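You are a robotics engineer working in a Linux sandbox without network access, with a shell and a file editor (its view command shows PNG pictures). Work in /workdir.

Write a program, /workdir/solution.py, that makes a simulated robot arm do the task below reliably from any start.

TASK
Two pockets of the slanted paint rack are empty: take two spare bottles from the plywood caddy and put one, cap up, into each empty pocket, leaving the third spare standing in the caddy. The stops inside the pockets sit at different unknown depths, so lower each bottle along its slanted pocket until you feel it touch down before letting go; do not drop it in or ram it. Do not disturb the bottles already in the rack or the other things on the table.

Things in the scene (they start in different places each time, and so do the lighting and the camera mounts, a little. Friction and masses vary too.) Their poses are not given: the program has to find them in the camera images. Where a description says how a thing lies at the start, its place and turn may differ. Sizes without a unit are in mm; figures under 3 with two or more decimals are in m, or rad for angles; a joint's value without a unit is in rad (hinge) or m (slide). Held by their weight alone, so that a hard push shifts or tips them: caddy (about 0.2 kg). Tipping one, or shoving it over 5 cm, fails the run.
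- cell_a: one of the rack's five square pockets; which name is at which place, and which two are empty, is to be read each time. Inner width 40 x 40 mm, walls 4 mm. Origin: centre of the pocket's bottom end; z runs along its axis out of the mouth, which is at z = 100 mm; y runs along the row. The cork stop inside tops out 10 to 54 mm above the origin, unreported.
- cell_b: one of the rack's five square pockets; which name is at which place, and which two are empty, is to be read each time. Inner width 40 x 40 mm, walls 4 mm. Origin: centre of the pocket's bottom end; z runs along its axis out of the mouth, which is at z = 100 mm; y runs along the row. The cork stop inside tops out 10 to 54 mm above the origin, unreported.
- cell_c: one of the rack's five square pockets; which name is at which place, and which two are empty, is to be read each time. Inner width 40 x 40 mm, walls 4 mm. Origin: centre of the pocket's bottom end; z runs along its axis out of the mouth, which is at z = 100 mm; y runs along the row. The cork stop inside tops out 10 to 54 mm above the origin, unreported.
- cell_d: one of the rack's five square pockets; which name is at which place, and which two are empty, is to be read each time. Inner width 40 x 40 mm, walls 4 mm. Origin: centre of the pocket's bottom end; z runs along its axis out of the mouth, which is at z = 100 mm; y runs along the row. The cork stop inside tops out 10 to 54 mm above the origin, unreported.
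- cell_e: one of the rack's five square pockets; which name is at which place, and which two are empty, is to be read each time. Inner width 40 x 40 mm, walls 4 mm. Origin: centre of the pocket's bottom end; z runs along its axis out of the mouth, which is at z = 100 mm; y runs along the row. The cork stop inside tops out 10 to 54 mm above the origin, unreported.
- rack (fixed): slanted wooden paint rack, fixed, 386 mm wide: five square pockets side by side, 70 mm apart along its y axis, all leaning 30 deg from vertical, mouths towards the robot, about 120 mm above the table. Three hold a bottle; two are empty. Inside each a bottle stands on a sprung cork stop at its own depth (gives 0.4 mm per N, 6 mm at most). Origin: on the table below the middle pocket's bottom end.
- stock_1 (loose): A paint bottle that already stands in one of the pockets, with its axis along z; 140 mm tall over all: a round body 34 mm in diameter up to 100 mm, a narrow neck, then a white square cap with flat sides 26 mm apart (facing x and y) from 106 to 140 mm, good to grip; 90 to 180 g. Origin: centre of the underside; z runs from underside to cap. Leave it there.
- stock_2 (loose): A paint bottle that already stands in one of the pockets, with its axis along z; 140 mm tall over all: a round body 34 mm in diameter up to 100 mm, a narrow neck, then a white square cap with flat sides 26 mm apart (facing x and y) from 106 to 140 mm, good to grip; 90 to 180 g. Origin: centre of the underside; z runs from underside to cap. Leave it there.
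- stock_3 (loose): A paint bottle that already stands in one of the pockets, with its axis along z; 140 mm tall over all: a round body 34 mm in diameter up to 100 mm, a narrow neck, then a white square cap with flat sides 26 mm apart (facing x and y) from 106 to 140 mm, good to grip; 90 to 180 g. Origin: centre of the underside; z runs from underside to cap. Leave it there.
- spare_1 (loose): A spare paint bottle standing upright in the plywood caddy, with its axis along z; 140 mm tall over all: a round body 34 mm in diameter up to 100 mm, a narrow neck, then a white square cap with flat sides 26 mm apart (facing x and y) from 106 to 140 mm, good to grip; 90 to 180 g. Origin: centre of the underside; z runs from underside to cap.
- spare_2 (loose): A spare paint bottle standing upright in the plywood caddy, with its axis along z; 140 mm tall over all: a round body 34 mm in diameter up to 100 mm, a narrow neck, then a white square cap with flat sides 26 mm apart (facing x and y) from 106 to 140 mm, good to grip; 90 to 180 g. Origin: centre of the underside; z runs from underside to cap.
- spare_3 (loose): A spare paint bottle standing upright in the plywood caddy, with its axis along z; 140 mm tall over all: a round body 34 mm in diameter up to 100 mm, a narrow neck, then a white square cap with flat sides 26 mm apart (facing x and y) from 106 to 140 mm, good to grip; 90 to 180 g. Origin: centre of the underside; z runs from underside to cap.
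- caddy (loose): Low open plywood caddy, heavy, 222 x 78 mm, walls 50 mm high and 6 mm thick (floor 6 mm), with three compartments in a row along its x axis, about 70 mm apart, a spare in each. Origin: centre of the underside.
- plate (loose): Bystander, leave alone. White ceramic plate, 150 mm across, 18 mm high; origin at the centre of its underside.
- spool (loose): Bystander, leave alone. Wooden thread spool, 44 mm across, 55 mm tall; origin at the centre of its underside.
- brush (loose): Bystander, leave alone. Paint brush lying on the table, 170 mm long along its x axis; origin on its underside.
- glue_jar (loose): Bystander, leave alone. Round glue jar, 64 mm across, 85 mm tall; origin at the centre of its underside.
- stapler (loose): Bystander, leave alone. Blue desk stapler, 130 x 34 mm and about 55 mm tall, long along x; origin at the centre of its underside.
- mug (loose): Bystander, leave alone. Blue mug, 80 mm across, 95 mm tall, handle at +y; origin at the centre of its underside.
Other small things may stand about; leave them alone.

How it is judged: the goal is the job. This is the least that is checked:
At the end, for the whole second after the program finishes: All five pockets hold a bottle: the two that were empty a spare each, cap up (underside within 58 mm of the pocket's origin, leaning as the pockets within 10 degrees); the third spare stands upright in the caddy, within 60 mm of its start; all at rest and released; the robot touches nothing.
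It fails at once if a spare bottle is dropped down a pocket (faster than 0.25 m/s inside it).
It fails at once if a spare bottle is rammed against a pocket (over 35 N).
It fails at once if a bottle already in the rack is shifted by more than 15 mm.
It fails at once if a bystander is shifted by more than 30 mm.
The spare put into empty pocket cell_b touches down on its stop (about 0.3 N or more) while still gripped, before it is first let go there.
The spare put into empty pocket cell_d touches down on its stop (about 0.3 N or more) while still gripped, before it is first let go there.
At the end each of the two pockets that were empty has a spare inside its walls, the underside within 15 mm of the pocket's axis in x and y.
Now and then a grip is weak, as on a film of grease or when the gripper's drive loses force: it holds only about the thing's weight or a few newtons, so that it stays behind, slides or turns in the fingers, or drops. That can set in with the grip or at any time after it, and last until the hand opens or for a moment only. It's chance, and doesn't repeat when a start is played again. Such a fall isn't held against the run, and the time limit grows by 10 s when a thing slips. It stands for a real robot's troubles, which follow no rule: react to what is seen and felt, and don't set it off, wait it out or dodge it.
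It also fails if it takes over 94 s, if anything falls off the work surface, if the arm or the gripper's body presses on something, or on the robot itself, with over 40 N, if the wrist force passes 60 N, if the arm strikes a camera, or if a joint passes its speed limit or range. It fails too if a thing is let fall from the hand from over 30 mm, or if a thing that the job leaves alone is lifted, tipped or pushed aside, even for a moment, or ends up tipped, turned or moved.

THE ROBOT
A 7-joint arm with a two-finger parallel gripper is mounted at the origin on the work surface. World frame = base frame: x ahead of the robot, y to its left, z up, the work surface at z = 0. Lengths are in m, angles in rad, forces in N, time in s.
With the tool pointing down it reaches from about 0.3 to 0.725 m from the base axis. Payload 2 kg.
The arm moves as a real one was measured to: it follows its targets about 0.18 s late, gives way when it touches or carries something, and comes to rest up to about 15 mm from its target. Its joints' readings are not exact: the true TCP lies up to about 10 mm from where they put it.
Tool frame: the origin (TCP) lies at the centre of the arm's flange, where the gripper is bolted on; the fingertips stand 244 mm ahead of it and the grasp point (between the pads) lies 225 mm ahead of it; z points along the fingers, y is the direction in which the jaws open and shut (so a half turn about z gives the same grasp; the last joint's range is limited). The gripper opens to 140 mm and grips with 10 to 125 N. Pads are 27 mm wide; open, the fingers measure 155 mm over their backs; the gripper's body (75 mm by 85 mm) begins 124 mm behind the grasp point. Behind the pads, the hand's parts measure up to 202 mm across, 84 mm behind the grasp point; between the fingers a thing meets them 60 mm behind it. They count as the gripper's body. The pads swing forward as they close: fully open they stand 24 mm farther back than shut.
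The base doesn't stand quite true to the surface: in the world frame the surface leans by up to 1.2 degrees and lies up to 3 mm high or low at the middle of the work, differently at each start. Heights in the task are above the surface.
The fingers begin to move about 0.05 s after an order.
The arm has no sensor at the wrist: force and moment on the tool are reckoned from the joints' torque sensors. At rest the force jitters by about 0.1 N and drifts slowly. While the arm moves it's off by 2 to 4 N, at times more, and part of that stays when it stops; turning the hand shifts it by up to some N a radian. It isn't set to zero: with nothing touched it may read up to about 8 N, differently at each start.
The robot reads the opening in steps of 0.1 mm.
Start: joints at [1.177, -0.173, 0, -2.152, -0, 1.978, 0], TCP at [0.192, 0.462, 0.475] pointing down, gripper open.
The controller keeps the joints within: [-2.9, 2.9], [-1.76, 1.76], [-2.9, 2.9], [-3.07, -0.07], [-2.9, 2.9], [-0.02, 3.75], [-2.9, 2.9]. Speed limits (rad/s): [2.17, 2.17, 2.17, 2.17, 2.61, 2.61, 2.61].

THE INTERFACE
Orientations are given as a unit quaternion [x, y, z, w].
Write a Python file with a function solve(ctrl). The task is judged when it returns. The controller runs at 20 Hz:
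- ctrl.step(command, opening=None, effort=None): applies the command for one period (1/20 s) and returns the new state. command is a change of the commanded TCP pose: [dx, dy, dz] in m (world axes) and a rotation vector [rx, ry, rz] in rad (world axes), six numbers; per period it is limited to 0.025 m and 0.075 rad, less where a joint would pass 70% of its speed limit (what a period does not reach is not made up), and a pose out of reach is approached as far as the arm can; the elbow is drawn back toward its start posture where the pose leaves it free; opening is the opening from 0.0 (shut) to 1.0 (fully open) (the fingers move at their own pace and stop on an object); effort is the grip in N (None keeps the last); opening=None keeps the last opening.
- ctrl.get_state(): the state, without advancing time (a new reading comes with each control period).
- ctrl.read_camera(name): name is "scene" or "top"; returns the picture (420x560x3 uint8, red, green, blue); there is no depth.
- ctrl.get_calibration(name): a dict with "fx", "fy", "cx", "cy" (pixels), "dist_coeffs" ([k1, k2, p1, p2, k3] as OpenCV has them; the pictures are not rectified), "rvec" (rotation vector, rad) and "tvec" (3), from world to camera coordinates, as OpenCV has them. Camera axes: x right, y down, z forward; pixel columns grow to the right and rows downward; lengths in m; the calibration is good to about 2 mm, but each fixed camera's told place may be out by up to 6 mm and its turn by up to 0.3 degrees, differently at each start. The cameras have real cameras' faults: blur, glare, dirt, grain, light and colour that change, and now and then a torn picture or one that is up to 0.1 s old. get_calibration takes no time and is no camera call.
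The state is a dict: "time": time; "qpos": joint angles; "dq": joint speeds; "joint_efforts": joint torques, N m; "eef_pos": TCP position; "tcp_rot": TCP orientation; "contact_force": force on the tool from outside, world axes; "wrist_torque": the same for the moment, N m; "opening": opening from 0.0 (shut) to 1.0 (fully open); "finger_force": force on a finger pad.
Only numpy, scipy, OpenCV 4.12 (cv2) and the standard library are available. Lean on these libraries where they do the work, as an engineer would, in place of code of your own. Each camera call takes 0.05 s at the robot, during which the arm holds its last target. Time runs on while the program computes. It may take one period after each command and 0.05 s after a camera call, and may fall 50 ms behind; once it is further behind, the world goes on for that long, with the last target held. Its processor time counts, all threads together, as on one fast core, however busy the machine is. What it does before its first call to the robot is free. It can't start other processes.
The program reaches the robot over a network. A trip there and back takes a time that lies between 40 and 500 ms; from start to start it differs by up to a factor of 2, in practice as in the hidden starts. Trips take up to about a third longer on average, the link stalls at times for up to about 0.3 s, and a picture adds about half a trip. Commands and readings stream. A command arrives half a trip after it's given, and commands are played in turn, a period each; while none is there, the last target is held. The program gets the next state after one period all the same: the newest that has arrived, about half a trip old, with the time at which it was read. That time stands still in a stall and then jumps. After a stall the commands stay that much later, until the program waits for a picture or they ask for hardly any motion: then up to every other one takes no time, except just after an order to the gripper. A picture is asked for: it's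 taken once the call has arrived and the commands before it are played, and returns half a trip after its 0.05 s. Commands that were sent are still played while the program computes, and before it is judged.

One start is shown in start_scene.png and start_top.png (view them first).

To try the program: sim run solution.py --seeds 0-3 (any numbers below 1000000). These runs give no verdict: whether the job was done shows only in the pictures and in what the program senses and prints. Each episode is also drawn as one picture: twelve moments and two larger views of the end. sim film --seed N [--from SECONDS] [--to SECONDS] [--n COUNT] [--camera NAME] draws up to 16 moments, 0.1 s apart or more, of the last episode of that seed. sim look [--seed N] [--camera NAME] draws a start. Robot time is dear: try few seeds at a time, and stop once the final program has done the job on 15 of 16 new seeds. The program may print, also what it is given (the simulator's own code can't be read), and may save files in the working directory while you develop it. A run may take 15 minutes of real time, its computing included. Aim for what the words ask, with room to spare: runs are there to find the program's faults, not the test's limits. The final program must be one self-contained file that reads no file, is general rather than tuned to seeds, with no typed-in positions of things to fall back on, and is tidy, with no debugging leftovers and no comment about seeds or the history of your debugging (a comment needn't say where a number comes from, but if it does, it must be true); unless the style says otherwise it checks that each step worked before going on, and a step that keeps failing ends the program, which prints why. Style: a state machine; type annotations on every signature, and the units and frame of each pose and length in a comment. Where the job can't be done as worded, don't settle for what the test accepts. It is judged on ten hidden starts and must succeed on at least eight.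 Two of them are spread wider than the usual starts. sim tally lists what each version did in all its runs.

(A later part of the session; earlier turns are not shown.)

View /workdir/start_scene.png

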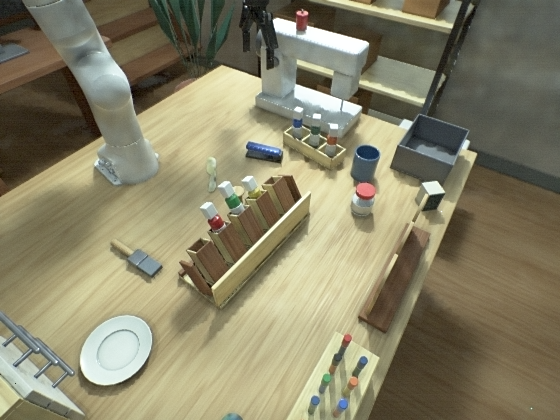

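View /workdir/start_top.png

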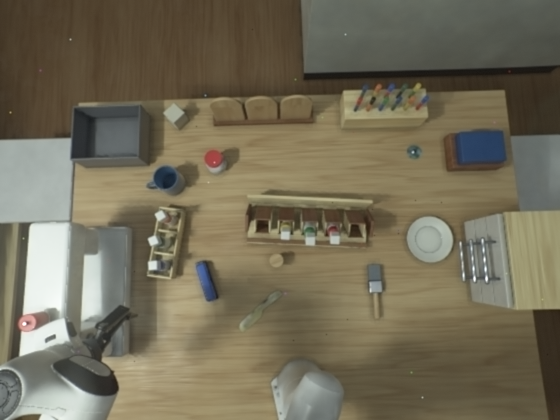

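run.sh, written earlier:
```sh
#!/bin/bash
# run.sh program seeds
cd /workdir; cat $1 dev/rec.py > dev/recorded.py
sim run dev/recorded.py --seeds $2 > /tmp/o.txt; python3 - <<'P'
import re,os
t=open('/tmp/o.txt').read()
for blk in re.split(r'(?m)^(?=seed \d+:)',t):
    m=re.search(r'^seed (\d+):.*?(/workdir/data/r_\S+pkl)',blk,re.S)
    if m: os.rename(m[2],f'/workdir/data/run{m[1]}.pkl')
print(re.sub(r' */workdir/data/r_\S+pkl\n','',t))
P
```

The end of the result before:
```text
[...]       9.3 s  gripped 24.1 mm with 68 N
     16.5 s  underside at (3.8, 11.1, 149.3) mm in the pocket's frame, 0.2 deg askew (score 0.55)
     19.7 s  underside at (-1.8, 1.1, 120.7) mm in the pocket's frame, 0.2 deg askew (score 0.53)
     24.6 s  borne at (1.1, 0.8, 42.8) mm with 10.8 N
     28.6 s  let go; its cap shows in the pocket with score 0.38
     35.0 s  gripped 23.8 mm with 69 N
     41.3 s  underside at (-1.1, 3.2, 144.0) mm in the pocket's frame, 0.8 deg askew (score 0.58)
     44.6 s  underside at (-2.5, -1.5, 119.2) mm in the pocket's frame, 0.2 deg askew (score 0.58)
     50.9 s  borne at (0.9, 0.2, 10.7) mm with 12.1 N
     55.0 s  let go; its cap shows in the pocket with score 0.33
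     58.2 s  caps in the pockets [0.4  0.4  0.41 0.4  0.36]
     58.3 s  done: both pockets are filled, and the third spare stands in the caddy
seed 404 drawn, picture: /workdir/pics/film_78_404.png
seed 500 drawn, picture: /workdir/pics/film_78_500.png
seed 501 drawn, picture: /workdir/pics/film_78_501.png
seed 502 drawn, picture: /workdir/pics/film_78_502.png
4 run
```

```bash
cd /workdir && sim run solution.py --seeds 503-506 | grep -v "arm's reading"
```

```text
seed 503: ran (72.93 s, 4.78 s of it while the program computed)
  peaks (forces smoothed over 0.04 s; joint_speed as a share of its limit): {'wrist_N': 10.71, 'joint_speed': 0.46}
  printed:
      2.5 s  rack at (591.2, 15.9, -3.2) mm (score 0.27, caps [0.05 0.27 0.06 0.33 0.3 ]), caddy at (454.5, 381.8, -8.7) mm (score 0.25, spares [0.39 0.32 0.4 ])
      8.6 s  gripped 23.5 mm with 69 N
     15.6 s  underside at (-9.8, -0.5, 136.8) mm in the pocket's frame, 1.1 deg askew (score 0.45)
     18.8 s  underside at (-2.1, 0.8, 119.7) mm in the pocket's frame, 0.3 deg askew (score 0.46)
     23.8 s  borne at (0.5, 1.2, 44.4) mm with 11.5 N
     28.6 s  let go; its cap shows in the pocket with score 0.22
     35.3 s  gripped 23.7 mm with 72 N
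     35.7 s  the grip has gone weak: putting the bottle back
     41.6 s  caps in the pockets [0.28 0.27 0.05 0.33 0.3 ]
     41.7 s  the loose spare is at (460.1, 388.4, 2.6) mm, its axis along [0. 0. 1.] (score 0.33)
     47.5 s  gripped 23.9 mm with 69 N
     54.4 s  underside at (-5.7, -4.9, 139.8) mm in the pocket's frame, 1.3 deg askew (score 0.37)
     57.8 s  underside at (-1.5, 0.2, 120.5) mm in the pocket's frame, 0.2 deg askew (score 0.42)
     62.3 s  borne at (-1.1, 1.6, 44.5) mm with 10.1 N
     66.4 s  let go; its cap shows in the pocket with score 0.23
     71.5 s  caps in the pockets [0.28 0.27 0.34 0.33 0.3 ]
     71.6 s  done: both pockets are filled, and the third spare stands in the caddy
seed 504: ran (60.84 s, 4.72 s of it while the program computed)
  peaks (forces smoothed over 0.04 s; joint_speed as a share of its limit): {'wrist_N': 12.28, 'joint_speed': 0.41}
  printed:
      2.4 s  rack at (562.7, -116.8, 0.8) mm (score 0.23, caps [ 0.21 -0.    0.02  0.28  0.27]), caddy at (384.2, 370.2, -7.0) mm (score 0.30, spares [0.42 0.38 0.38])
      8.0 s  gripped 23.6 mm with 69 N
     15.2 s  underside at (-0.9, -0.5, 143.9) mm in the pocket's frame, 1.3 deg askew (score 0.48)
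     18.6 s  underside at (-2.1, 1.0, 120.2) mm in the pocket's frame, 0.2 deg askew (score 0.49)
     24.8 s  borne at (1.1, 1.4, 19.2) mm with 12.4 N
     29.1 s  let go; its cap shows in the pocket with score 0.19
     35.5 s  gripped 23.6 mm with 69 N
     42.5 s  underside at (-2.8, -3.1, 144.8) mm in the pocket's frame, 1.5 deg askew (score 0.49)
     45.2 s  underside at (-2.0, 1.2, 120.7) mm in the pocket's frame, 0.4 deg askew (score 0.47)
     50.6 s  borne at (0.6, 1.5, 31.9) mm with 10.7 N
     54.5 s  let go; its cap shows in the pocket with score 0.24
     59.4 s  caps in the pockets [0.21 0.21 0.24 0.28 0.26]
     59.5 s  done: both pockets are filled, and the third spare stands in the caddy
seed 505: ran (55.13 s, 4.56 s of it while the program computed)
  peaks (forces smoothed over 0.04 s; joint_speed as a share of its limit): {'wrist_N': 10.25, 'joint_speed': 0.49}
  printed:
      2.5 s  rack at (569.6, 57.8, 4.3) mm (score 0.27, caps [0.4  0.34 0.06 0.39 0.04]), caddy at (346.6, 349.5, -2.0) mm (score 0.30, spares [0.43 0.45 0.45])
      7.5 s  gripped 23.5 mm with 69 N
     13.8 s  underside at (-0.1, 3.7, 137.8) mm in the pocket's frame, 1.0 deg askew (score 0.49)
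     16.8 s  underside at (-2.7, 2.3, 118.5) mm in the pocket's frame, 0.7 deg askew (score 0.50)
     22.2 s  borne at (0.1, 1.7, 27.8) mm with 10.0 N
     25.9 s  let go; its cap shows in the pocket with score 0.33
     32.1 s  gripped 23.7 mm with 69 N
     39.0 s  underside at (3.0, 6.3, 142.7) mm in the pocket's frame, 0.6 deg askew (score 0.52)
     41.8 s  underside at (-1.7, -0.5, 120.1) mm in the pocket's frame, 0.5 deg askew (score 0.52)
     46.9 s  borne at (-0.3, 2.0, 40.8) mm with 10.3 N
     51.0 s  let go; its cap shows in the pocket with score 0.30
     53.7 s  caps in the pockets [0.4  0.34 0.38 0.39 0.36]
     53.8 s  done: both pockets are filled, and the third spare stands in the caddy
seed 506: ran (59.58 s, 4.47 s of it while the program computed)
  peaks (forces smoothed over 0.04 s; joint_speed as a share of its limit): {'wrist_N': 12.47, 'joint_speed': 0.49}
  printed:
    numpy/_core/_methods.py:235: RuntimeWarning: invalid value encountered in subtract
      return um.subtract(
      2.3 s  rack at (611.5, -104.3, 8.5) mm (score 0.27, caps [0.23 0.24 0.26 0.03 0.06]), caddy at (396.1, 409.5, -0.1) mm (score 0.27, spares [0.39 0.35 0.27])
      8.4 s  gripped 23.7 mm with 69 N
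     15.5 s  underside at (-4.2, -1.2, 138.4) mm in the pocket's frame, 1.7 deg askew (score 0.40)
     18.9 s  underside at (-1.5, -0.7, 121.1) mm in the pocket's frame, 0.5 deg askew (score 0.43)
     24.6 s  borne at (0.4, 0.8, 25.9) mm with 11.3 N
     29.0 s  let go; its cap shows in the pocket with score 0.24
     35.8 s  gripped 23.3 mm with 70 N
     42.4 s  underside at (-0.8, 2.7, 135.6) mm in the pocket's frame, 0.6 deg askew (score 0.46)
     45.8 s  underside at (0.2, -3.0, 122.2) mm in the pocket's frame, 0.3 deg askew (score 0.46)
     50.6 s  borne at (-0.3, 2.5, 42.5) mm with 12.8 N
     54.8 s  let go; its cap shows in the pocket with score 0.34
     58.1 s  caps in the pockets [0.21 0.22 0.24 0.27 0.27]
     58.2 s  done: both pockets are filled, and the third spare stands in the caddy
seed 503 drawn, picture: /workdir/pics/film_82_503.png
seed 504 drawn, picture: /workdir/pics/film_82_504.png
seed 505 drawn, picture: /workdir/pics/film_82_505.png
seed 506 drawn, picture: /workdir/pics/film_82_506.png
4 run
```

```bash
cd /workdir && cat > /tmp/e.py <<'E'
from ed import *
rep("gaps = deque([np.inf] * 4, 4)","gaps: deque[float] = deque(maxlen=4)")
rep('''            if np.ptp(gaps) < 0.0003 and (self.state''','''            still = len(gaps) == gaps.maxlen and np.ptp(gaps) < 0.0003
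            if still and (self.state''')
save()
E
PYTHONPATH=dev python3 /tmp/e.py; cat dev/h_pitch.py; cat solution.py dev/h_pitch.py > dev/x.py; dev/run.sh dev/x.py 20,21 | grep -v "arm's"; (cat solution.py; sed 's/TRIG/r[1]<.16 and g[2]>.28/' dev/h_drop.py) > dev/x.py;  dev/run.sh dev/x.py 18,22 | grep -v "arm's"
```

```text

def _ps(self,b): self.plan(facing(b,self.caddy.rot[:,0]),np.radians(20.))
Job.plan_standing=_ps
seed 20: ran (60.55 s, 4.38 s of it while the program computed)
  peaks (forces smoothed over 0.04 s; joint_speed as a share of its limit): {'wrist_N': 9.76, 'joint_speed': 0.45}
  printed:
      2.1 s  rack at (644.0, -25.6, 4.5) mm (score 0.31, caps [0.   0.27 0.32 0.35 0.08]), caddy at (507.9, 264.5, -8.1) mm (score 0.32, spares [0.54 0.49 0.51])
      9.5 s  gripped 23.7 mm with 69 N
     16.1 s  underside at (9.7, 1.5, 141.8) mm in the pocket's frame, 1.1 deg askew (score 0.54)
     19.3 s  underside at (-3.6, 2.5, 120.3) mm in the pocket's frame, 0.1 deg askew (score 0.48)
     24.7 s  borne at (0.2, 1.2, 31.9) mm with 10.6 N
     29.1 s  let go; its cap shows in the pocket with score 0.31
     35.8 s  gripped 23.6 mm with 69 N
     42.0 s  underside at (1.9, 1.7, 142.1) mm in the pocket's frame, 2.0 deg askew (score 0.55)
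     45.4 s  underside at (3.3, 1.7, 119.1) mm in the pocket's frame, 0.1 deg askew (score 0.50)
     51.6 s  borne at (-0.7, 1.1, 18.8) mm with 10.3 N
     56.0 s  let go; its cap shows in the pocket with score 0.27
     59.1 s  caps in the pockets [0.32 0.26 0.32 0.34 0.28]
     59.2 s  done: both pockets are filled, and the third spare stands in the caddy
seed 21: ran (62.27 s, 4.02 s of it while the program computed)
  peaks (forces smoothed over 0.04 s; joint_speed as a share of its limit): {'wrist_N': 10.84, 'joint_speed': 0.45}
  printed:
      2.3 s  rack at (630.8, -163.3, 6.1) mm (score 0.30, caps [ 0.27  0.32 -0.01  0.01  0.37]), caddy at (451.9, 304.1, 2.1) mm (score 0.36, spares [0.36 0.39 0.44])
      8.0 s  gripped 23.8 mm with 69 N
     15.2 s  underside at (-9.7, 3.5, 138.9) mm in the pocket's frame, 1.4 deg askew (score 0.53)
     18.5 s  underside at (-2.7, -0.2, 120.1) mm in the pocket's frame, 0.9 deg askew (score 0.50)
     25.2 s  borne at (0.5, 0.9, 11.1) mm with 10.7 N
     29.7 s  let go; its cap shows in the pocket with score 0.27
     35.9 s  gripped 23.5 mm with 69 N
     42.4 s  underside at (-13.6, 10.8, 133.0) mm in the pocket's frame, 2.2 deg askew (score 0.55)
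     45.6 s  underside at (-0.7, -1.9, 120.7) mm in the pocket's frame, 1.0 deg askew (score 0.55)
     52.8 s  borne at (0.1, 1.1, 19.6) mm with 11.4 N
     57.2 s  let go; its cap shows in the pocket with score 0.34
     60.8 s  caps in the pockets [0.28 0.33 0.29 0.35 0.37]
     60.9 s  done: both pockets are filled, and the third spare stands in the caddy
seed 20 drawn, picture: /workdir/pics/film_84_20.png
seed 21 drawn, picture: /workdir/pics/film_84_21.png
2 run

seed 18: stopped at 94.01 s: out of time (94.01 s, 7.92 s of it while the program computed)
  peaks (forces smoothed over 0.04 s; joint_speed as a share of its limit): {'wrist_N': 21.56, 'joint_speed': 0.64}
  printed:
      2.0 s  rack at (603.0, -92.3, -2.2) mm (score 0.22, caps [0.02 0.35 0.03 0.3  0.23]), caddy at (544.7, 272.9, -3.5) mm (score 0.26, spares [0.44 0.45 0.44])
      8.9 s  gripped 23.7 mm with 69 N
       harness opens [0.461 0.08  0.304]
     12.3 s  the bottle slid out of the fingers on the way
     17.0 s  caps in the pockets [0.05 0.35 0.04 0.29 0.24]
     18.3 s  the loose spare is at (442.9, -24.2, 10.4) mm, its axis along [-0.62 -0.78  0.  ] (score 0.40)
     23.4 s  the fingers met something 12 mm early
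     25.9 s  gripped 0.4 mm with 14 N
     31.4 s  caps in the pockets [0.03 0.33 0.06 0.32 0.24]
     32.7 s  the loose spare is at (327.2, 8.9, 10.0) mm, its axis along [ 0.3  -0.95  0.  ] (score 0.45)
     39.8 s  gripped 23.0 mm with 70 N
     48.3 s  underside at (-8.6, 4.0, 156.9) mm in the pocket's frame, 1.3 deg askew (score 0.58)
     51.4 s  underside at (2.1, 0.2, 118.6) mm in the pocket's frame, 0.5 deg askew (score 0.49)
     53.8 s  borne at (0.6, 0.6, 110.9) mm with 6.7 N
     57.2 s  underside at (-19.2, 5.4, 119.3) mm in the pocket's frame, 0.7 deg askew (score 0.55)
     59.3 s  underside at (2.2, 1.4, 119.2) mm in the pocket's frame, 1.1 deg askew (score 0.51)
     65.3 s  borne at (-1.3, 1.9, 39.7) mm with 11.2 N
     69.5 s  let go; its cap shows in the pocket with score 0.22
     75.7 s  gripped 23.5 mm with 69 N
     82.2 s  underside at (-3.3, 5.2, 142.5) mm in the pocket's frame, 0.4 deg askew (score 0.39)
     84.8 s  underside at (-1.4, 0.4, 120.9) mm in the pocket's frame, 0.2 deg askew (score 0.42)
     90.9 s  borne at (0.5, 1.6, 16.8) mm with 11.3 N
seed 22: ran (39.22 s, 2.83 s of it while the program computed)
  peaks (forces smoothed over 0.04 s; joint_speed as a share of its limit): {'wrist_N': 35.25, 'joint_speed': 0.5}
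  printed:
      2.0 s  rack at (534.7, -151.6, 5.3) mm (score 0.27, caps [ 0.35  0.01 -0.    0.36  0.39]), caddy at (418.6, 320.2, -1.4) mm (score 0.29, spares [0.35 0.41 0.46])
      8.5 s  gripped 23.5 mm with 69 N
       harness opens [0.364 0.002 0.312]
     12.8 s  the bottle slid out of the fingers on the way
     16.6 s  caps in the pockets [ 0.33  0.01 -0.    0.35  0.39]
     17.8 s  the loose spare is at (271.0, -243.6, 23.8) mm, its axis along [ 0.81 -0.58  0.  ] (score 0.41)
     25.4 s  gripped 31.3 mm with 65 N
seed 18 drawn, picture: /workdir/pics/film_86_18.png
seed 22 drawn, picture: /workdir/pics/film_86_22.png
2 run
```

```bash
cd /workdir && grep -A14 "^seed 22:" /tmp/o.txt | tail -5; sim film --seed 22 --from 16 --to 39 --n 16 --camera top; python3 dev/show.py 22 17 39
```

View /workdir/pics/film_86_22.png

View /tmp/a.png

```text
     22.1 s  the arm's reading is (-3.2, 7.0, 2.4) mm off (score 0.54)
     25.4 s  gripped 31.3 mm with 65 N
     37.9 s  stopped: the bottle is out of the arm's reach
    /workdir/data/r_1799224460.97062.pkl
seed 18 drawn, picture: /workdir/pics/film_86_18.png
picture: /workdir/pics/part_7_22.png
```

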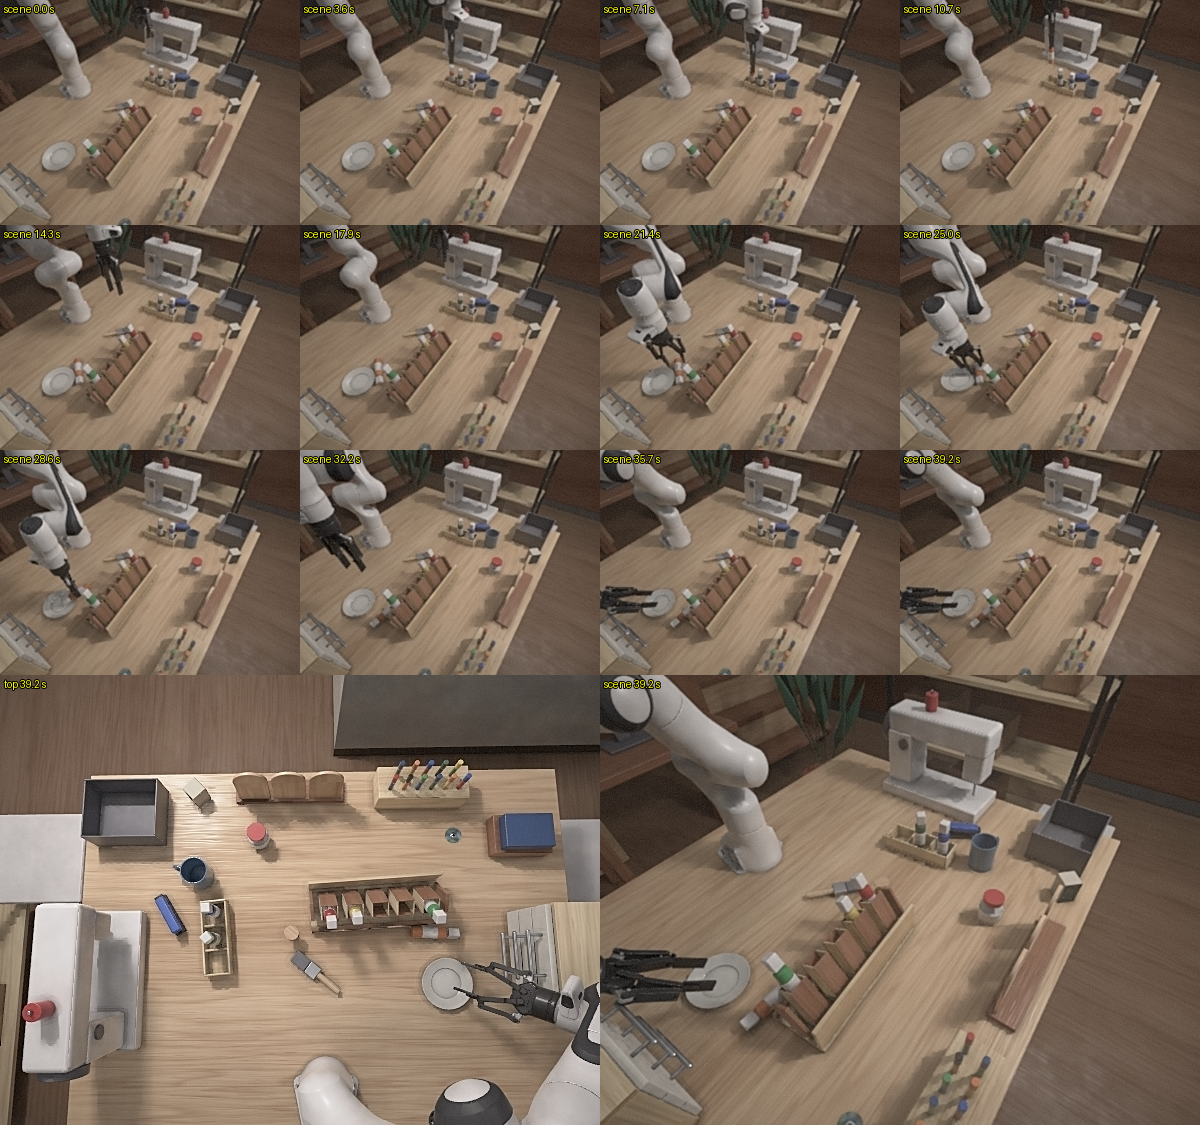

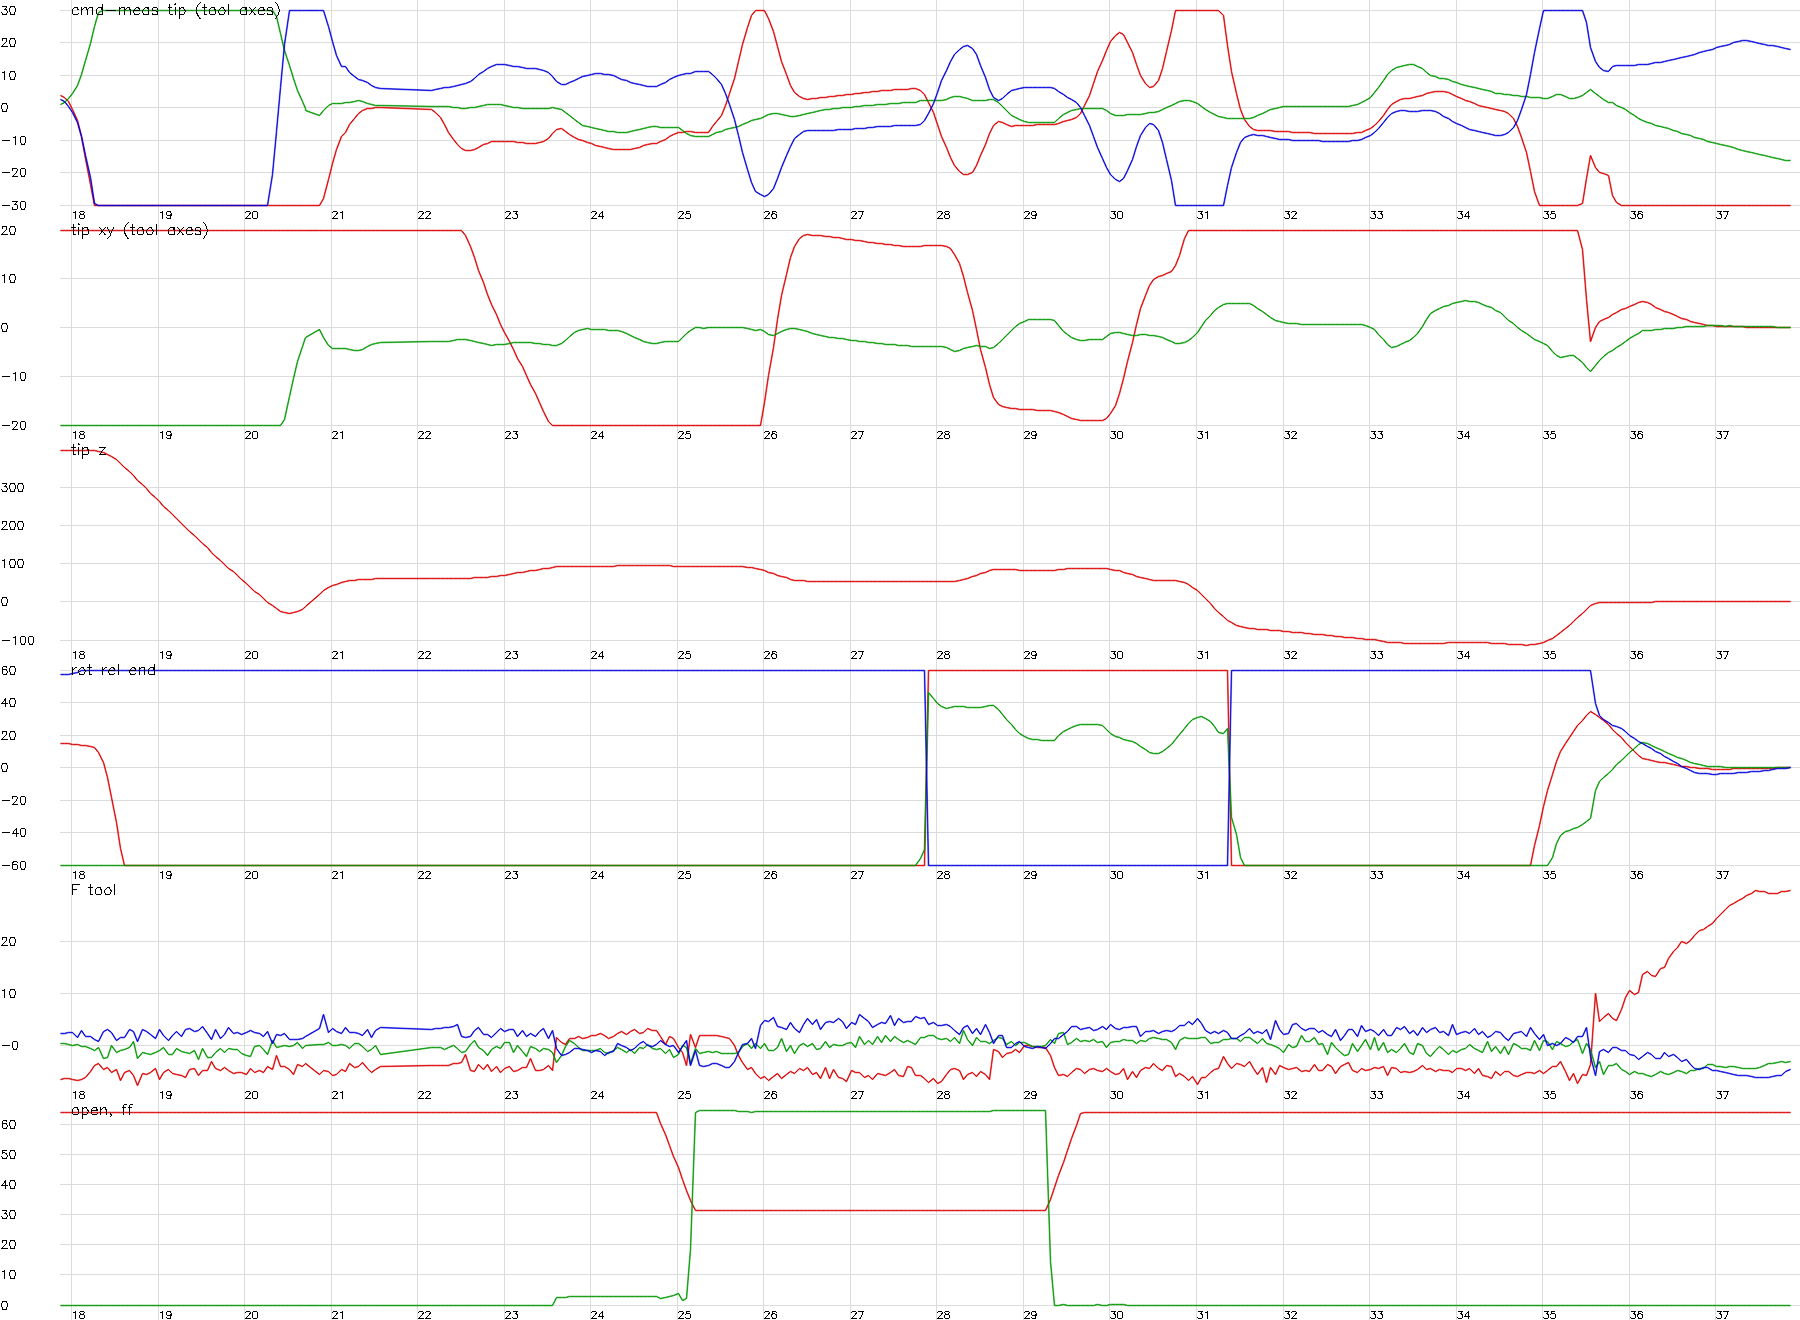

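```bash
cd /workdir && python3 - <<'E'
import sys,pickle,numpy as np,time
sys.path.insert(0,'/workdir')
from solution import *
np.set_printoptions(suppress=True,precision=3)
for sd in (18,22,15,17):
    d=pickle.load(open(f'/workdir/data/run{sd}.pkl','rb'));cams=[Camera(n,d['cal'][n]) for n in('scene','top')];P=d['pics']
    first=[View(c,p[3]) for c,p in zip(cams,P[:2])];rack=find_rack(first).frame;cd=find_caddy(first,rack).frame
    home=np.array(P[0][2]['eef_pos'])
    for a,b,c in zip(P[2:],P[3:],P[4:]):
        if a[0]=='scene' and b[0]=='top' and np.linalg.norm(np.array(a[2]['eef_pos'])-home)<.06:
            v=[View(cams[0],a[3]),View(cams[1],b[3])]
            s=find_on_table(v,first,(rack.pos[2]+cd.pos[2])/2,lambda p:in_reach(p,.72)&(p[...,0]>.1)&~over_rack(rack,p,.02)&~over_caddy(cd,p,.015))
            w=View(cams[0],c[3]);t=time.time()
            g=[swung(s.frame,x) for x in around(.3,.05)]
            r=search([w],whole_wire,g,grid([0.],around(.06,.002),around(.01,.002))@s.frame.rot.T,BODY_STRIPES)[0]
            e=s.frame.inverse()@r.frame
            print(sd,round(a[2]['time'],1),round(s.score,2),'->',round(r.score,2),'cap moved',(e.apply([0,0,.13])-[0,0,.13])*1e3,'turn',round(e.rot[1,2],2),'still',round(judge_bottle([w],whole_wire,s.frame,BODY_STRIPES).score,2),round(time.time()-t,2))
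# force swings while settling in ordinary runs
for sd in (20,21,402,404,103):
    L=pickle.load(open(f'/workdir/data/run{sd}.pkl','rb'))['log'];F=uniform_filter1d(np.array([l[3]['contact_force'] for l in L]),3,axis=0);op=np.array([l[3]['opening'] for l in L])
    print(sd,max(np.linalg.norm(F[i:i+20]-F[i],axis=1).max() for i in range(len(L)-20) if op[i:i+20].min()>.44).round(1))
E
```

```text
18 16.4 0.4 -> 0.34 cap moved [0. 0. 0.] turn 0.0 still 0.34 0.02
18 30.8 0.45 -> 0.44 cap moved [-0.  0.  0.] turn 0.0 still 0.44 0.02
22 15.9 0.41 -> 0.44 cap moved [ 0. -0.  0.] turn -0.0 still 0.44 0.03
15 14.9 0.43 -> 0.41 cap moved [ 0. -2. -0.] turn -0.0 still 0.41 0.02
17 14.5 0.44 -> 0.41 cap moved [ 0. -2.  0.] turn -0.0 still 0.41 0.02
17 26.1 0.44 -> 0.42 cap moved [ 0. -2.  0.] turn 0.0 still 0.42 0.02
20 5.7
21 4.3
402 4.1
404 3.4
103 3.2
```

```bash
cd /workdir && cat > /tmp/e.py <<'E'
from ed import *
rep('''    def settle(self, point: Array, tolerance: float, seconds: float) -> float:
''','''    def settle(self, point: Array, tolerance: float, seconds: float,
               halt: Callable[[], bool] = lambda: False) -> float:
''')
rep("            if max(misses) < tolerance:","            if max(misses) < tolerance or halt():")
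rep('''SEATED_FORCE = 9.0  # N: surely a touch
''','''SEATED_FORCE = 9.0  # N: surely a touch
BUMP_FORCE = 16.0  # N: surely a touch, even on a fast move that turns the hand
''')
between('''        arm.order_fingers(PICK_OPENING, GRIP_FORCE)
        arm.travel(way_between(arm.goal, above)''','''        arm.hold(0.15)
        view =''','''        rest = arm.force(8)  # N, world

        def bumped() -> bool:
            return np.linalg.norm(arm.force() - rest) > BUMP_FORCE

        arm.order_fingers(PICK_OPENING, GRIP_FORCE)
        arm.travel(way_between(arm.goal, above), 0.35, halt=bumped)
        there = any(not bumped() and arm.settle(GRASP.pos, 0.004, seconds, bumped) < 0.020
                    for seconds in (0.6, 1.5))
        if bumped() or not there:
            reason = "something is in the hand's way" if bumped() else "the bottle is out of reach"
            arm.travel([raised(arm.tool.shifted(0.050 * EZ))], 0.20, 0.3)
            self.missed_reaches += 1
            if self.missed_reaches > 1:
                raise StepFailed(reason)
            self.say(f"{reason}: trying once more")
            return State.REACH
''')
rep('''        self.rim_touches = 0
        self.rest''','''        self.rim_touches = self.missed_reaches = 0
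        self.rest''')
rep('''            if self.pitch_for(turned) is not None and not blocked.any():
                options.append((self.first_views[1].clutter(spots) + 0.02 * abs(swing), swing))
''','''            if self.pitch_for(turned) is not None and not blocked.any():
                below_hand = turned.apply(grid([0.0], around(0.04, 0.02), np.arange(0.16, 0.40, 0.02)))
                clutter = self.first_views[1].clutter(np.vstack([spots, below_hand]))
                options.append((clutter + 0.02 * abs(swing), swing))
''')
save()
E
PYTHONPATH=dev python3 /tmp/e.py; python3 - <<'E'
import pickle,numpy as np
from scipy.ndimage import uniform_filter1d
o=[]
for sd in (*range(4,15),20,21,402,404,103,203):
    L=pickle.load(open(f'/workdir/data/run{sd}.pkl','rb'))['log'];F=uniform_filter1d(np.array([l[3]['contact_force'] for l in L]),3,axis=0);op=np.array([l[3]['opening'] for l in L])
    o.append(max(np.linalg.norm(F[i:i+70]-F[i],axis=1).max() for i in range(len(L)-70) if op[i:i+70].min()>.3).round(1))
print(np.array(o))
E
(cat solution.py; sed 's/TRIG/r[1]<.16 and g[2]>.28/' dev/h_drop.py) > dev/x.py;  dev/run.sh dev/x.py 22 | grep -v "arm's reading"
```

```text
[6.2 6.  7.8 5.7 8.  5.7 5.4 4.4 4.8 5.7 5.3 9.6 3.9 6.  4.3 6.2 6.3]
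seed 22: ran (40.38 s, 2.86 s of it while the program computed)
  peaks (forces smoothed over 0.04 s; joint_speed as a share of its limit): {'wrist_N': 27.83, 'joint_speed': 0.48}
  printed:
      2.0 s  rack at (534.7, -151.6, 5.3) mm (score 0.27, caps [ 0.35  0.01 -0.    0.36  0.39]), caddy at (418.6, 320.2, -1.4) mm (score 0.29, spares [0.35 0.41 0.46])
      8.3 s  gripped 23.5 mm with 69 N
       harness opens [ 0.364 -0.004  0.311]
     12.7 s  the bottle slid out of the fingers on the way
     16.5 s  caps in the pockets [0.33 0.01 0.   0.35 0.39]
     17.8 s  the loose spare is at (273.8, -236.7, 23.3) mm, its axis along [ 0.78 -0.63  0.  ] (score 0.38)
     25.4 s  gripped 31.2 mm with 66 N
     36.6 s  something is in the hand's way: trying once more
     39.0 s  stopped: something is in the hand's way
seed 22 drawn, picture: /workdir/pics/film_87_22.png
1 run
```

```bash
cd /workdir && cat > /tmp/e.py <<'E'
from ed import *
rep('''        self.rim_touches = self.missed_reaches = 0
''','''        self.rim_touches = 0
''')
rep('''        # The bottle that is being worked on:''','''        self.missed_reaches = 0
        # The bottle that is being worked on:''')
rep('''STOP_SPAN = (0.004, 0.054)''','''STOP_SPAN = (0.004, 0.054)''')
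rep("np.arange(0.16, 0.40, 0.02)))\n","np.arange(0.16, 0.4, 0.02)))\n")
rep('''            spots = turned.apply(grid([-BODY_RADIUS]''','''            # m, world: the table under the turned bottle
            spots = turned.apply(grid([-BODY_RADIUS]''')
rep('''        """The state machine''' if False else '''        self.held = pose()  # tool frame''','''        self.held = pose()  # tool frame''')
save()
E
PYTHONPATH=dev python3 /tmp/e.py; python3 - <<'E'
import ast,re
s=open('/workdir/solution.py').read();t=ast.parse(s)
for n in ast.walk(t):
    if isinstance(n,ast.FunctionDef) and (n.returns is None or any(a.annotation is None and a.arg!='self' for a in n.args.args)): print('unannot',n.name)
names=[n.name for n in ast.walk(t) if isinstance(n,(ast.FunctionDef,ast.ClassDef))]+[x.id for n in t.body if isinstance(n,ast.Assign) for y in n.targets for x in ast.walk(y) if isinstance(x,ast.Name)]
print([n for n in names if len(re.findall(r'\b'+n+r'\b',s))<2], max(map(len,s.split('\n'))))
E
sed -n '/    def reach/,/    def grip(/p;/    def line_up/,/    def withdraw/p' solution.py; md5sum solution.py;  sim run solution.py --seeds 600-603 | grep -v "arm's reading\|underside at\|let go\|drawn"
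```

```text
['solve', '__matmul__', 'survey', 'choose', 'turn_round', 'lift', 'carry', 'back_out', 'release', 'review'] 105
    def reach(self) -> State:
        """Bring the open fingers in front of the cap and see where they really are."""
        arm = self.arm
        above = self.wanted.shifted(-self.offset) @ pose(z=-0.060)  # world, as the arm reads it
        rest = arm.force(8)  # N, world

        def bumped() -> bool:
            return np.linalg.norm(arm.force() - rest) > BUMP_FORCE

        arm.order_fingers(PICK_OPENING, GRIP_FORCE)
        arm.travel(way_between(arm.goal, above), 0.35, halt=bumped)
        there = any(not bumped() and arm.settle(GRASP.pos, 0.004, seconds, bumped) < 0.020
                    for seconds in (0.6, 1.5))
        if bumped() or not there:
            reason = "something is in the hand's way" if bumped() else "the bottle is out of reach"
            arm.travel([raised(arm.tool.shifted(0.050 * EZ))], 0.20, 0.3)
            self.missed_reaches += 1
            if self.missed_reaches > 1:
                raise StepFailed(reason)
            self.say(f"{reason}: trying once more")
            return State.REACH
        arm.hold(0.15)
        view = self.look(cameras=1)[0]
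        fingers = find_fingers(view, arm.tool, arm.gap, self.offset)
        if fingers.score > FINGERS_SEEN:
            self.offset = fingers.frame.pos - arm.tool.pos
        self.say(f"the arm's reading is {millimetres(self.offset)} off (score {fingers.score:.2f})")
        return State.GRIP

    def grip(self) -> State:
    def line_up(self) -> None:
        """Bring the held bottle down to just above the pocket's mouth."""
        arm = self.arm
        above = self.in_line(MOUTH + 0.020, AIM_POINT)  # world
        arm.steer(arm.path([above], 0.05), self.held.pos, self.pocket.rot[:, 2])
        if arm.settle(self.held.pos, 0.003, 1.0) > 0.015:
            raise StepFailed("the arm cannot line the bottle up with the pocket")

    def aim(self) -> State:
        """See where the held bottle is, until that is just above the mouth.

        The last look is from close by, as the bottle strays from the arm's reading when it moves.
        """
        arm = self.arm
        arm.hold(0.25)
        bottle = self.locate_held()
        if self.dropped():
            self.say("the bottle slid out of the fingers above the pocket")
            return State.REVIEW
        if not self.seen_again(bottle) and bottle.score < HELD_SEEN:
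            self.say(f"the held bottle shows faintly (score {bottle.score:.2f}): looking again")
            arm.steer(arm.path([arm.goal.shifted(0.015 * EZ)], 0.05), self.held.pos, EZ)
            return State.AIM
        self.held = arm.tool.inverse() @ bottle.frame
        seen = self.underside(arm.tool)  # m, pocket frame
        askew = np.linalg.norm(np.cross(bottle.frame.rot[:, 2], self.pocket.rot[:, 2]))  # rad
        self.say(f"underside at {millimetres(seen)} in the pocket's frame, "
                 f"{np.degrees(askew):.1f} deg askew (score {bottle.score:.2f})")
        arm.start_here()
        if np.hypot(*seen[:2]) < 0.008 and 0.010 < seen[2] - MOUTH < 0.030 and askew < 0.08:
            return State.LOWER
        self.line_up()
        return State.AIM

    def lower(self) -> State:
        """Slide the bottle down the pocket until something bears it."""
        arm, point, axis = self.arm, self.held.pos, self.pocket.rot[:, 2]
        sight = unit(self.pocket.inverse().apply(self.cameras[0].centre) * (1, 1, 0))
        aside = AIM_POINT + (self.RIM_RETRIES[self.rim_touches] @ [sight, np.cross(EZ, sight)])[:2]
        if self.purpose is not State.LOWER:  # not already in the pocket
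            arm.steer(arm.path([self.in_line(MOUTH + 0.014, aside)], 0.04), point, axis)
            self.rest = arm.force(8)
        height = self.underside(arm.goal)[2]  # m, pocket frame, like aside and here
        while height > STOP_SPAN[0] - 0.035 and not self.dropped():
            here = self.underside(arm.tool)
            if self.pressure(3) > (SEATED_FORCE if here[2] < MOUTH - 0.010 else TOUCH_FORCE + 1.0):
                break
            if here[2] > MOUTH:  # enter only while on the axis
                speed = np.interp(np.linalg.norm(here[:2] - aside), [0.001, 0.0025], [0.018, 0.003])
            else:
                speed = 0.040 if MOUTH - 0.008 > height > STOP_SPAN[1] + 0.010 else 0.020
            height -= PERIOD * (min(speed, 0.010) if self.pressure() > TOUCH_FORCE else speed)
            arm.steer([self.in_line(height, aside)], point, axis, gain=1.0 if here[2] > MOUTH else 0.6)
        arm.hold(0.25)
        if self.dropped():
            self.say("the bottle slid out of the fingers at the pocket")
            self.withdraw()
            return State.REVIEW
        here = self.underside(arm.tool)
        self.say(f"borne at {millimetres(here)} with {self.pressure(3):.1f} N")
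        if here[2] < STOP_SPAN[1] + 0.012 and self.pressure(3) > TOUCH_FORCE:
            return State.RELEASE
        return State.BACK_OUT

    def back_out(self) -> State:
        """Draw back a bottle that did not reach the stop; the rim tells how high it really is."""
        arm, axis = self.arm, self.pocket.rot[:, 2]
        here = self.underside(arm.tool)
        self.purpose = State.LIFT
        surprise = here[2] - RIM_TOUCH  # m, along the pocket
        if abs(surprise) < 0.015 and self.pressure(3) > TOUCH_FORCE:
            self.rim_touches += 1
            if self.rim_touches == len(self.RIM_RETRIES):
                raise StepFailed("the bottle does not go into the pocket")
            if self.rim_touches > 1 and abs(surprise) < 0.0025:  # another look would tell the same
                above = self.in_line(MOUTH + 0.018, here[:2])  # world
                arm.steer(arm.path([above], 0.05), self.held.pos, axis)
                return State.LOWER
            self.held = self.held.shifted(-surprise * arm.tool.rot.T @ axis)
        arm.steer(arm.path([self.in_line(MOUTH + 0.032)], 0.06), self.held.pos, axis)
        self.line_up()
        return State.AIM

    def withdraw(self) -> None:
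29ca7524e795b0f57c97136d19a5e75f  solution.py
seed 600: ran (58.91 s, 3.95 s of it while the program computed)
  peaks (forces smoothed over 0.04 s; joint_speed as a share of its limit): {'wrist_N': 10.0, 'joint_speed': 0.41}
  printed:
      2.1 s  rack at (595.5, -129.3, -6.2) mm (score 0.27, caps [0.27 0.   0.28 0.01 0.27]), caddy at (460.3, 307.2, -11.8) mm (score 0.27, spares [0.46 0.52 0.5 ])
      7.9 s  gripped 23.7 mm with 70 N
     23.5 s  borne at (2.2, 1.6, 28.7) mm with 10.4 N
     34.1 s  gripped 23.8 mm with 69 N
     48.9 s  borne at (1.2, 1.8, 43.5) mm with 11.3 N
     57.5 s  caps in the pockets [0.27 0.3  0.28 0.31 0.27]
     57.6 s  done: both pockets are filled, and the third spare stands in the caddy
seed 601: ran (59.06 s, 4.06 s of it while the program computed)
  peaks (forces smoothed over 0.04 s; joint_speed as a share of its limit): {'wrist_N': 10.78, 'joint_speed': 0.47}
  printed:
      2.1 s  rack at (583.7, -116.7, -0.7) mm (score 0.21, caps [ 0.    0.29  0.3  -0.    0.3 ]), caddy at (538.8, 210.0, -11.7) mm (score 0.25, spares [0.41 0.44 0.43])
      8.0 s  gripped 23.7 mm with 69 N
     24.2 s  borne at (1.6, 0.6, 50.1) mm with 11.9 N
     35.4 s  gripped 23.9 mm with 69 N
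     50.4 s  borne at (1.6, 1.3, 30.5) mm with 9.9 N
     57.6 s  caps in the pockets [0.31 0.32 0.33 0.35 0.34]
     57.7 s  done: both pockets are filled, and the third spare stands in the caddy
seed 602: ran (58.05 s, 4.02 s of it while the program computed)
  peaks (forces smoothed over 0.04 s; joint_speed as a share of its limit): {'wrist_N': 11.89, 'joint_speed': 0.57}
  printed:
      2.0 s  rack at (583.1, -116.8, 4.0) mm (score 0.28, caps [-0.01  0.29  0.27  0.28  0.04]), caddy at (427.4, 380.4, -4.6) mm (score 0.31, spares [0.52 0.51 0.46])
      7.4 s  gripped 23.4 mm with 68 N
     23.5 s  borne at (0.8, 1.1, 30.4) mm with 10.2 N
     34.6 s  gripped 23.6 mm with 69 N
     49.0 s  borne at (0.3, 1.6, 45.1) mm with 11.7 N
     56.6 s  caps in the pockets [0.29 0.28 0.27 0.29 0.31]
     56.7 s  done: both pockets are filled, and the third spare stands in the caddy
seed 603: ran (79.95 s, 4.25 s of it while the program computed)
  peaks (forces smoothed over 0.04 s; joint_speed as a share of its limit): {'wrist_N': 11.66, 'joint_speed': 0.45}
  printed:
      2.2 s  rack at (515.1, 2.5, -12.8) mm (score 0.22, caps [0.25 0.28 0.06 0.06 0.3 ]), caddy at (468.5, 363.8, -11.9) mm (score 0.27, spares [0.36 0.42 0.39])
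      9.1 s  gripped 24.0 mm with 68 N
     24.0 s  borne at (1.1, 1.5, 40.9) mm with 11.0 N
     34.1 s  gripped 24.6 mm with 69 N
     45.3 s  borne at (1.0, 0.9, 103.6) mm with 11.2 N
     52.3 s  borne at (0.9, 3.5, 101.7) mm with 8.3 N
     56.7 s  borne at (-4.6, 7.3, 101.3) mm with 7.1 N
     60.2 s  borne at (4.3, -2.4, 101.9) mm with 7.7 N
     63.8 s  borne at (7.0, -4.4, 102.0) mm with 6.8 N
     71.0 s  borne at (-4.8, 6.7, 42.1) mm with 11.0 N
     78.5 s  caps in the pockets [0.25 0.31 0.22 0.31 0.31]
     78.6 s  done: both pockets are filled, and the third spare stands in the caddy
4 run
```

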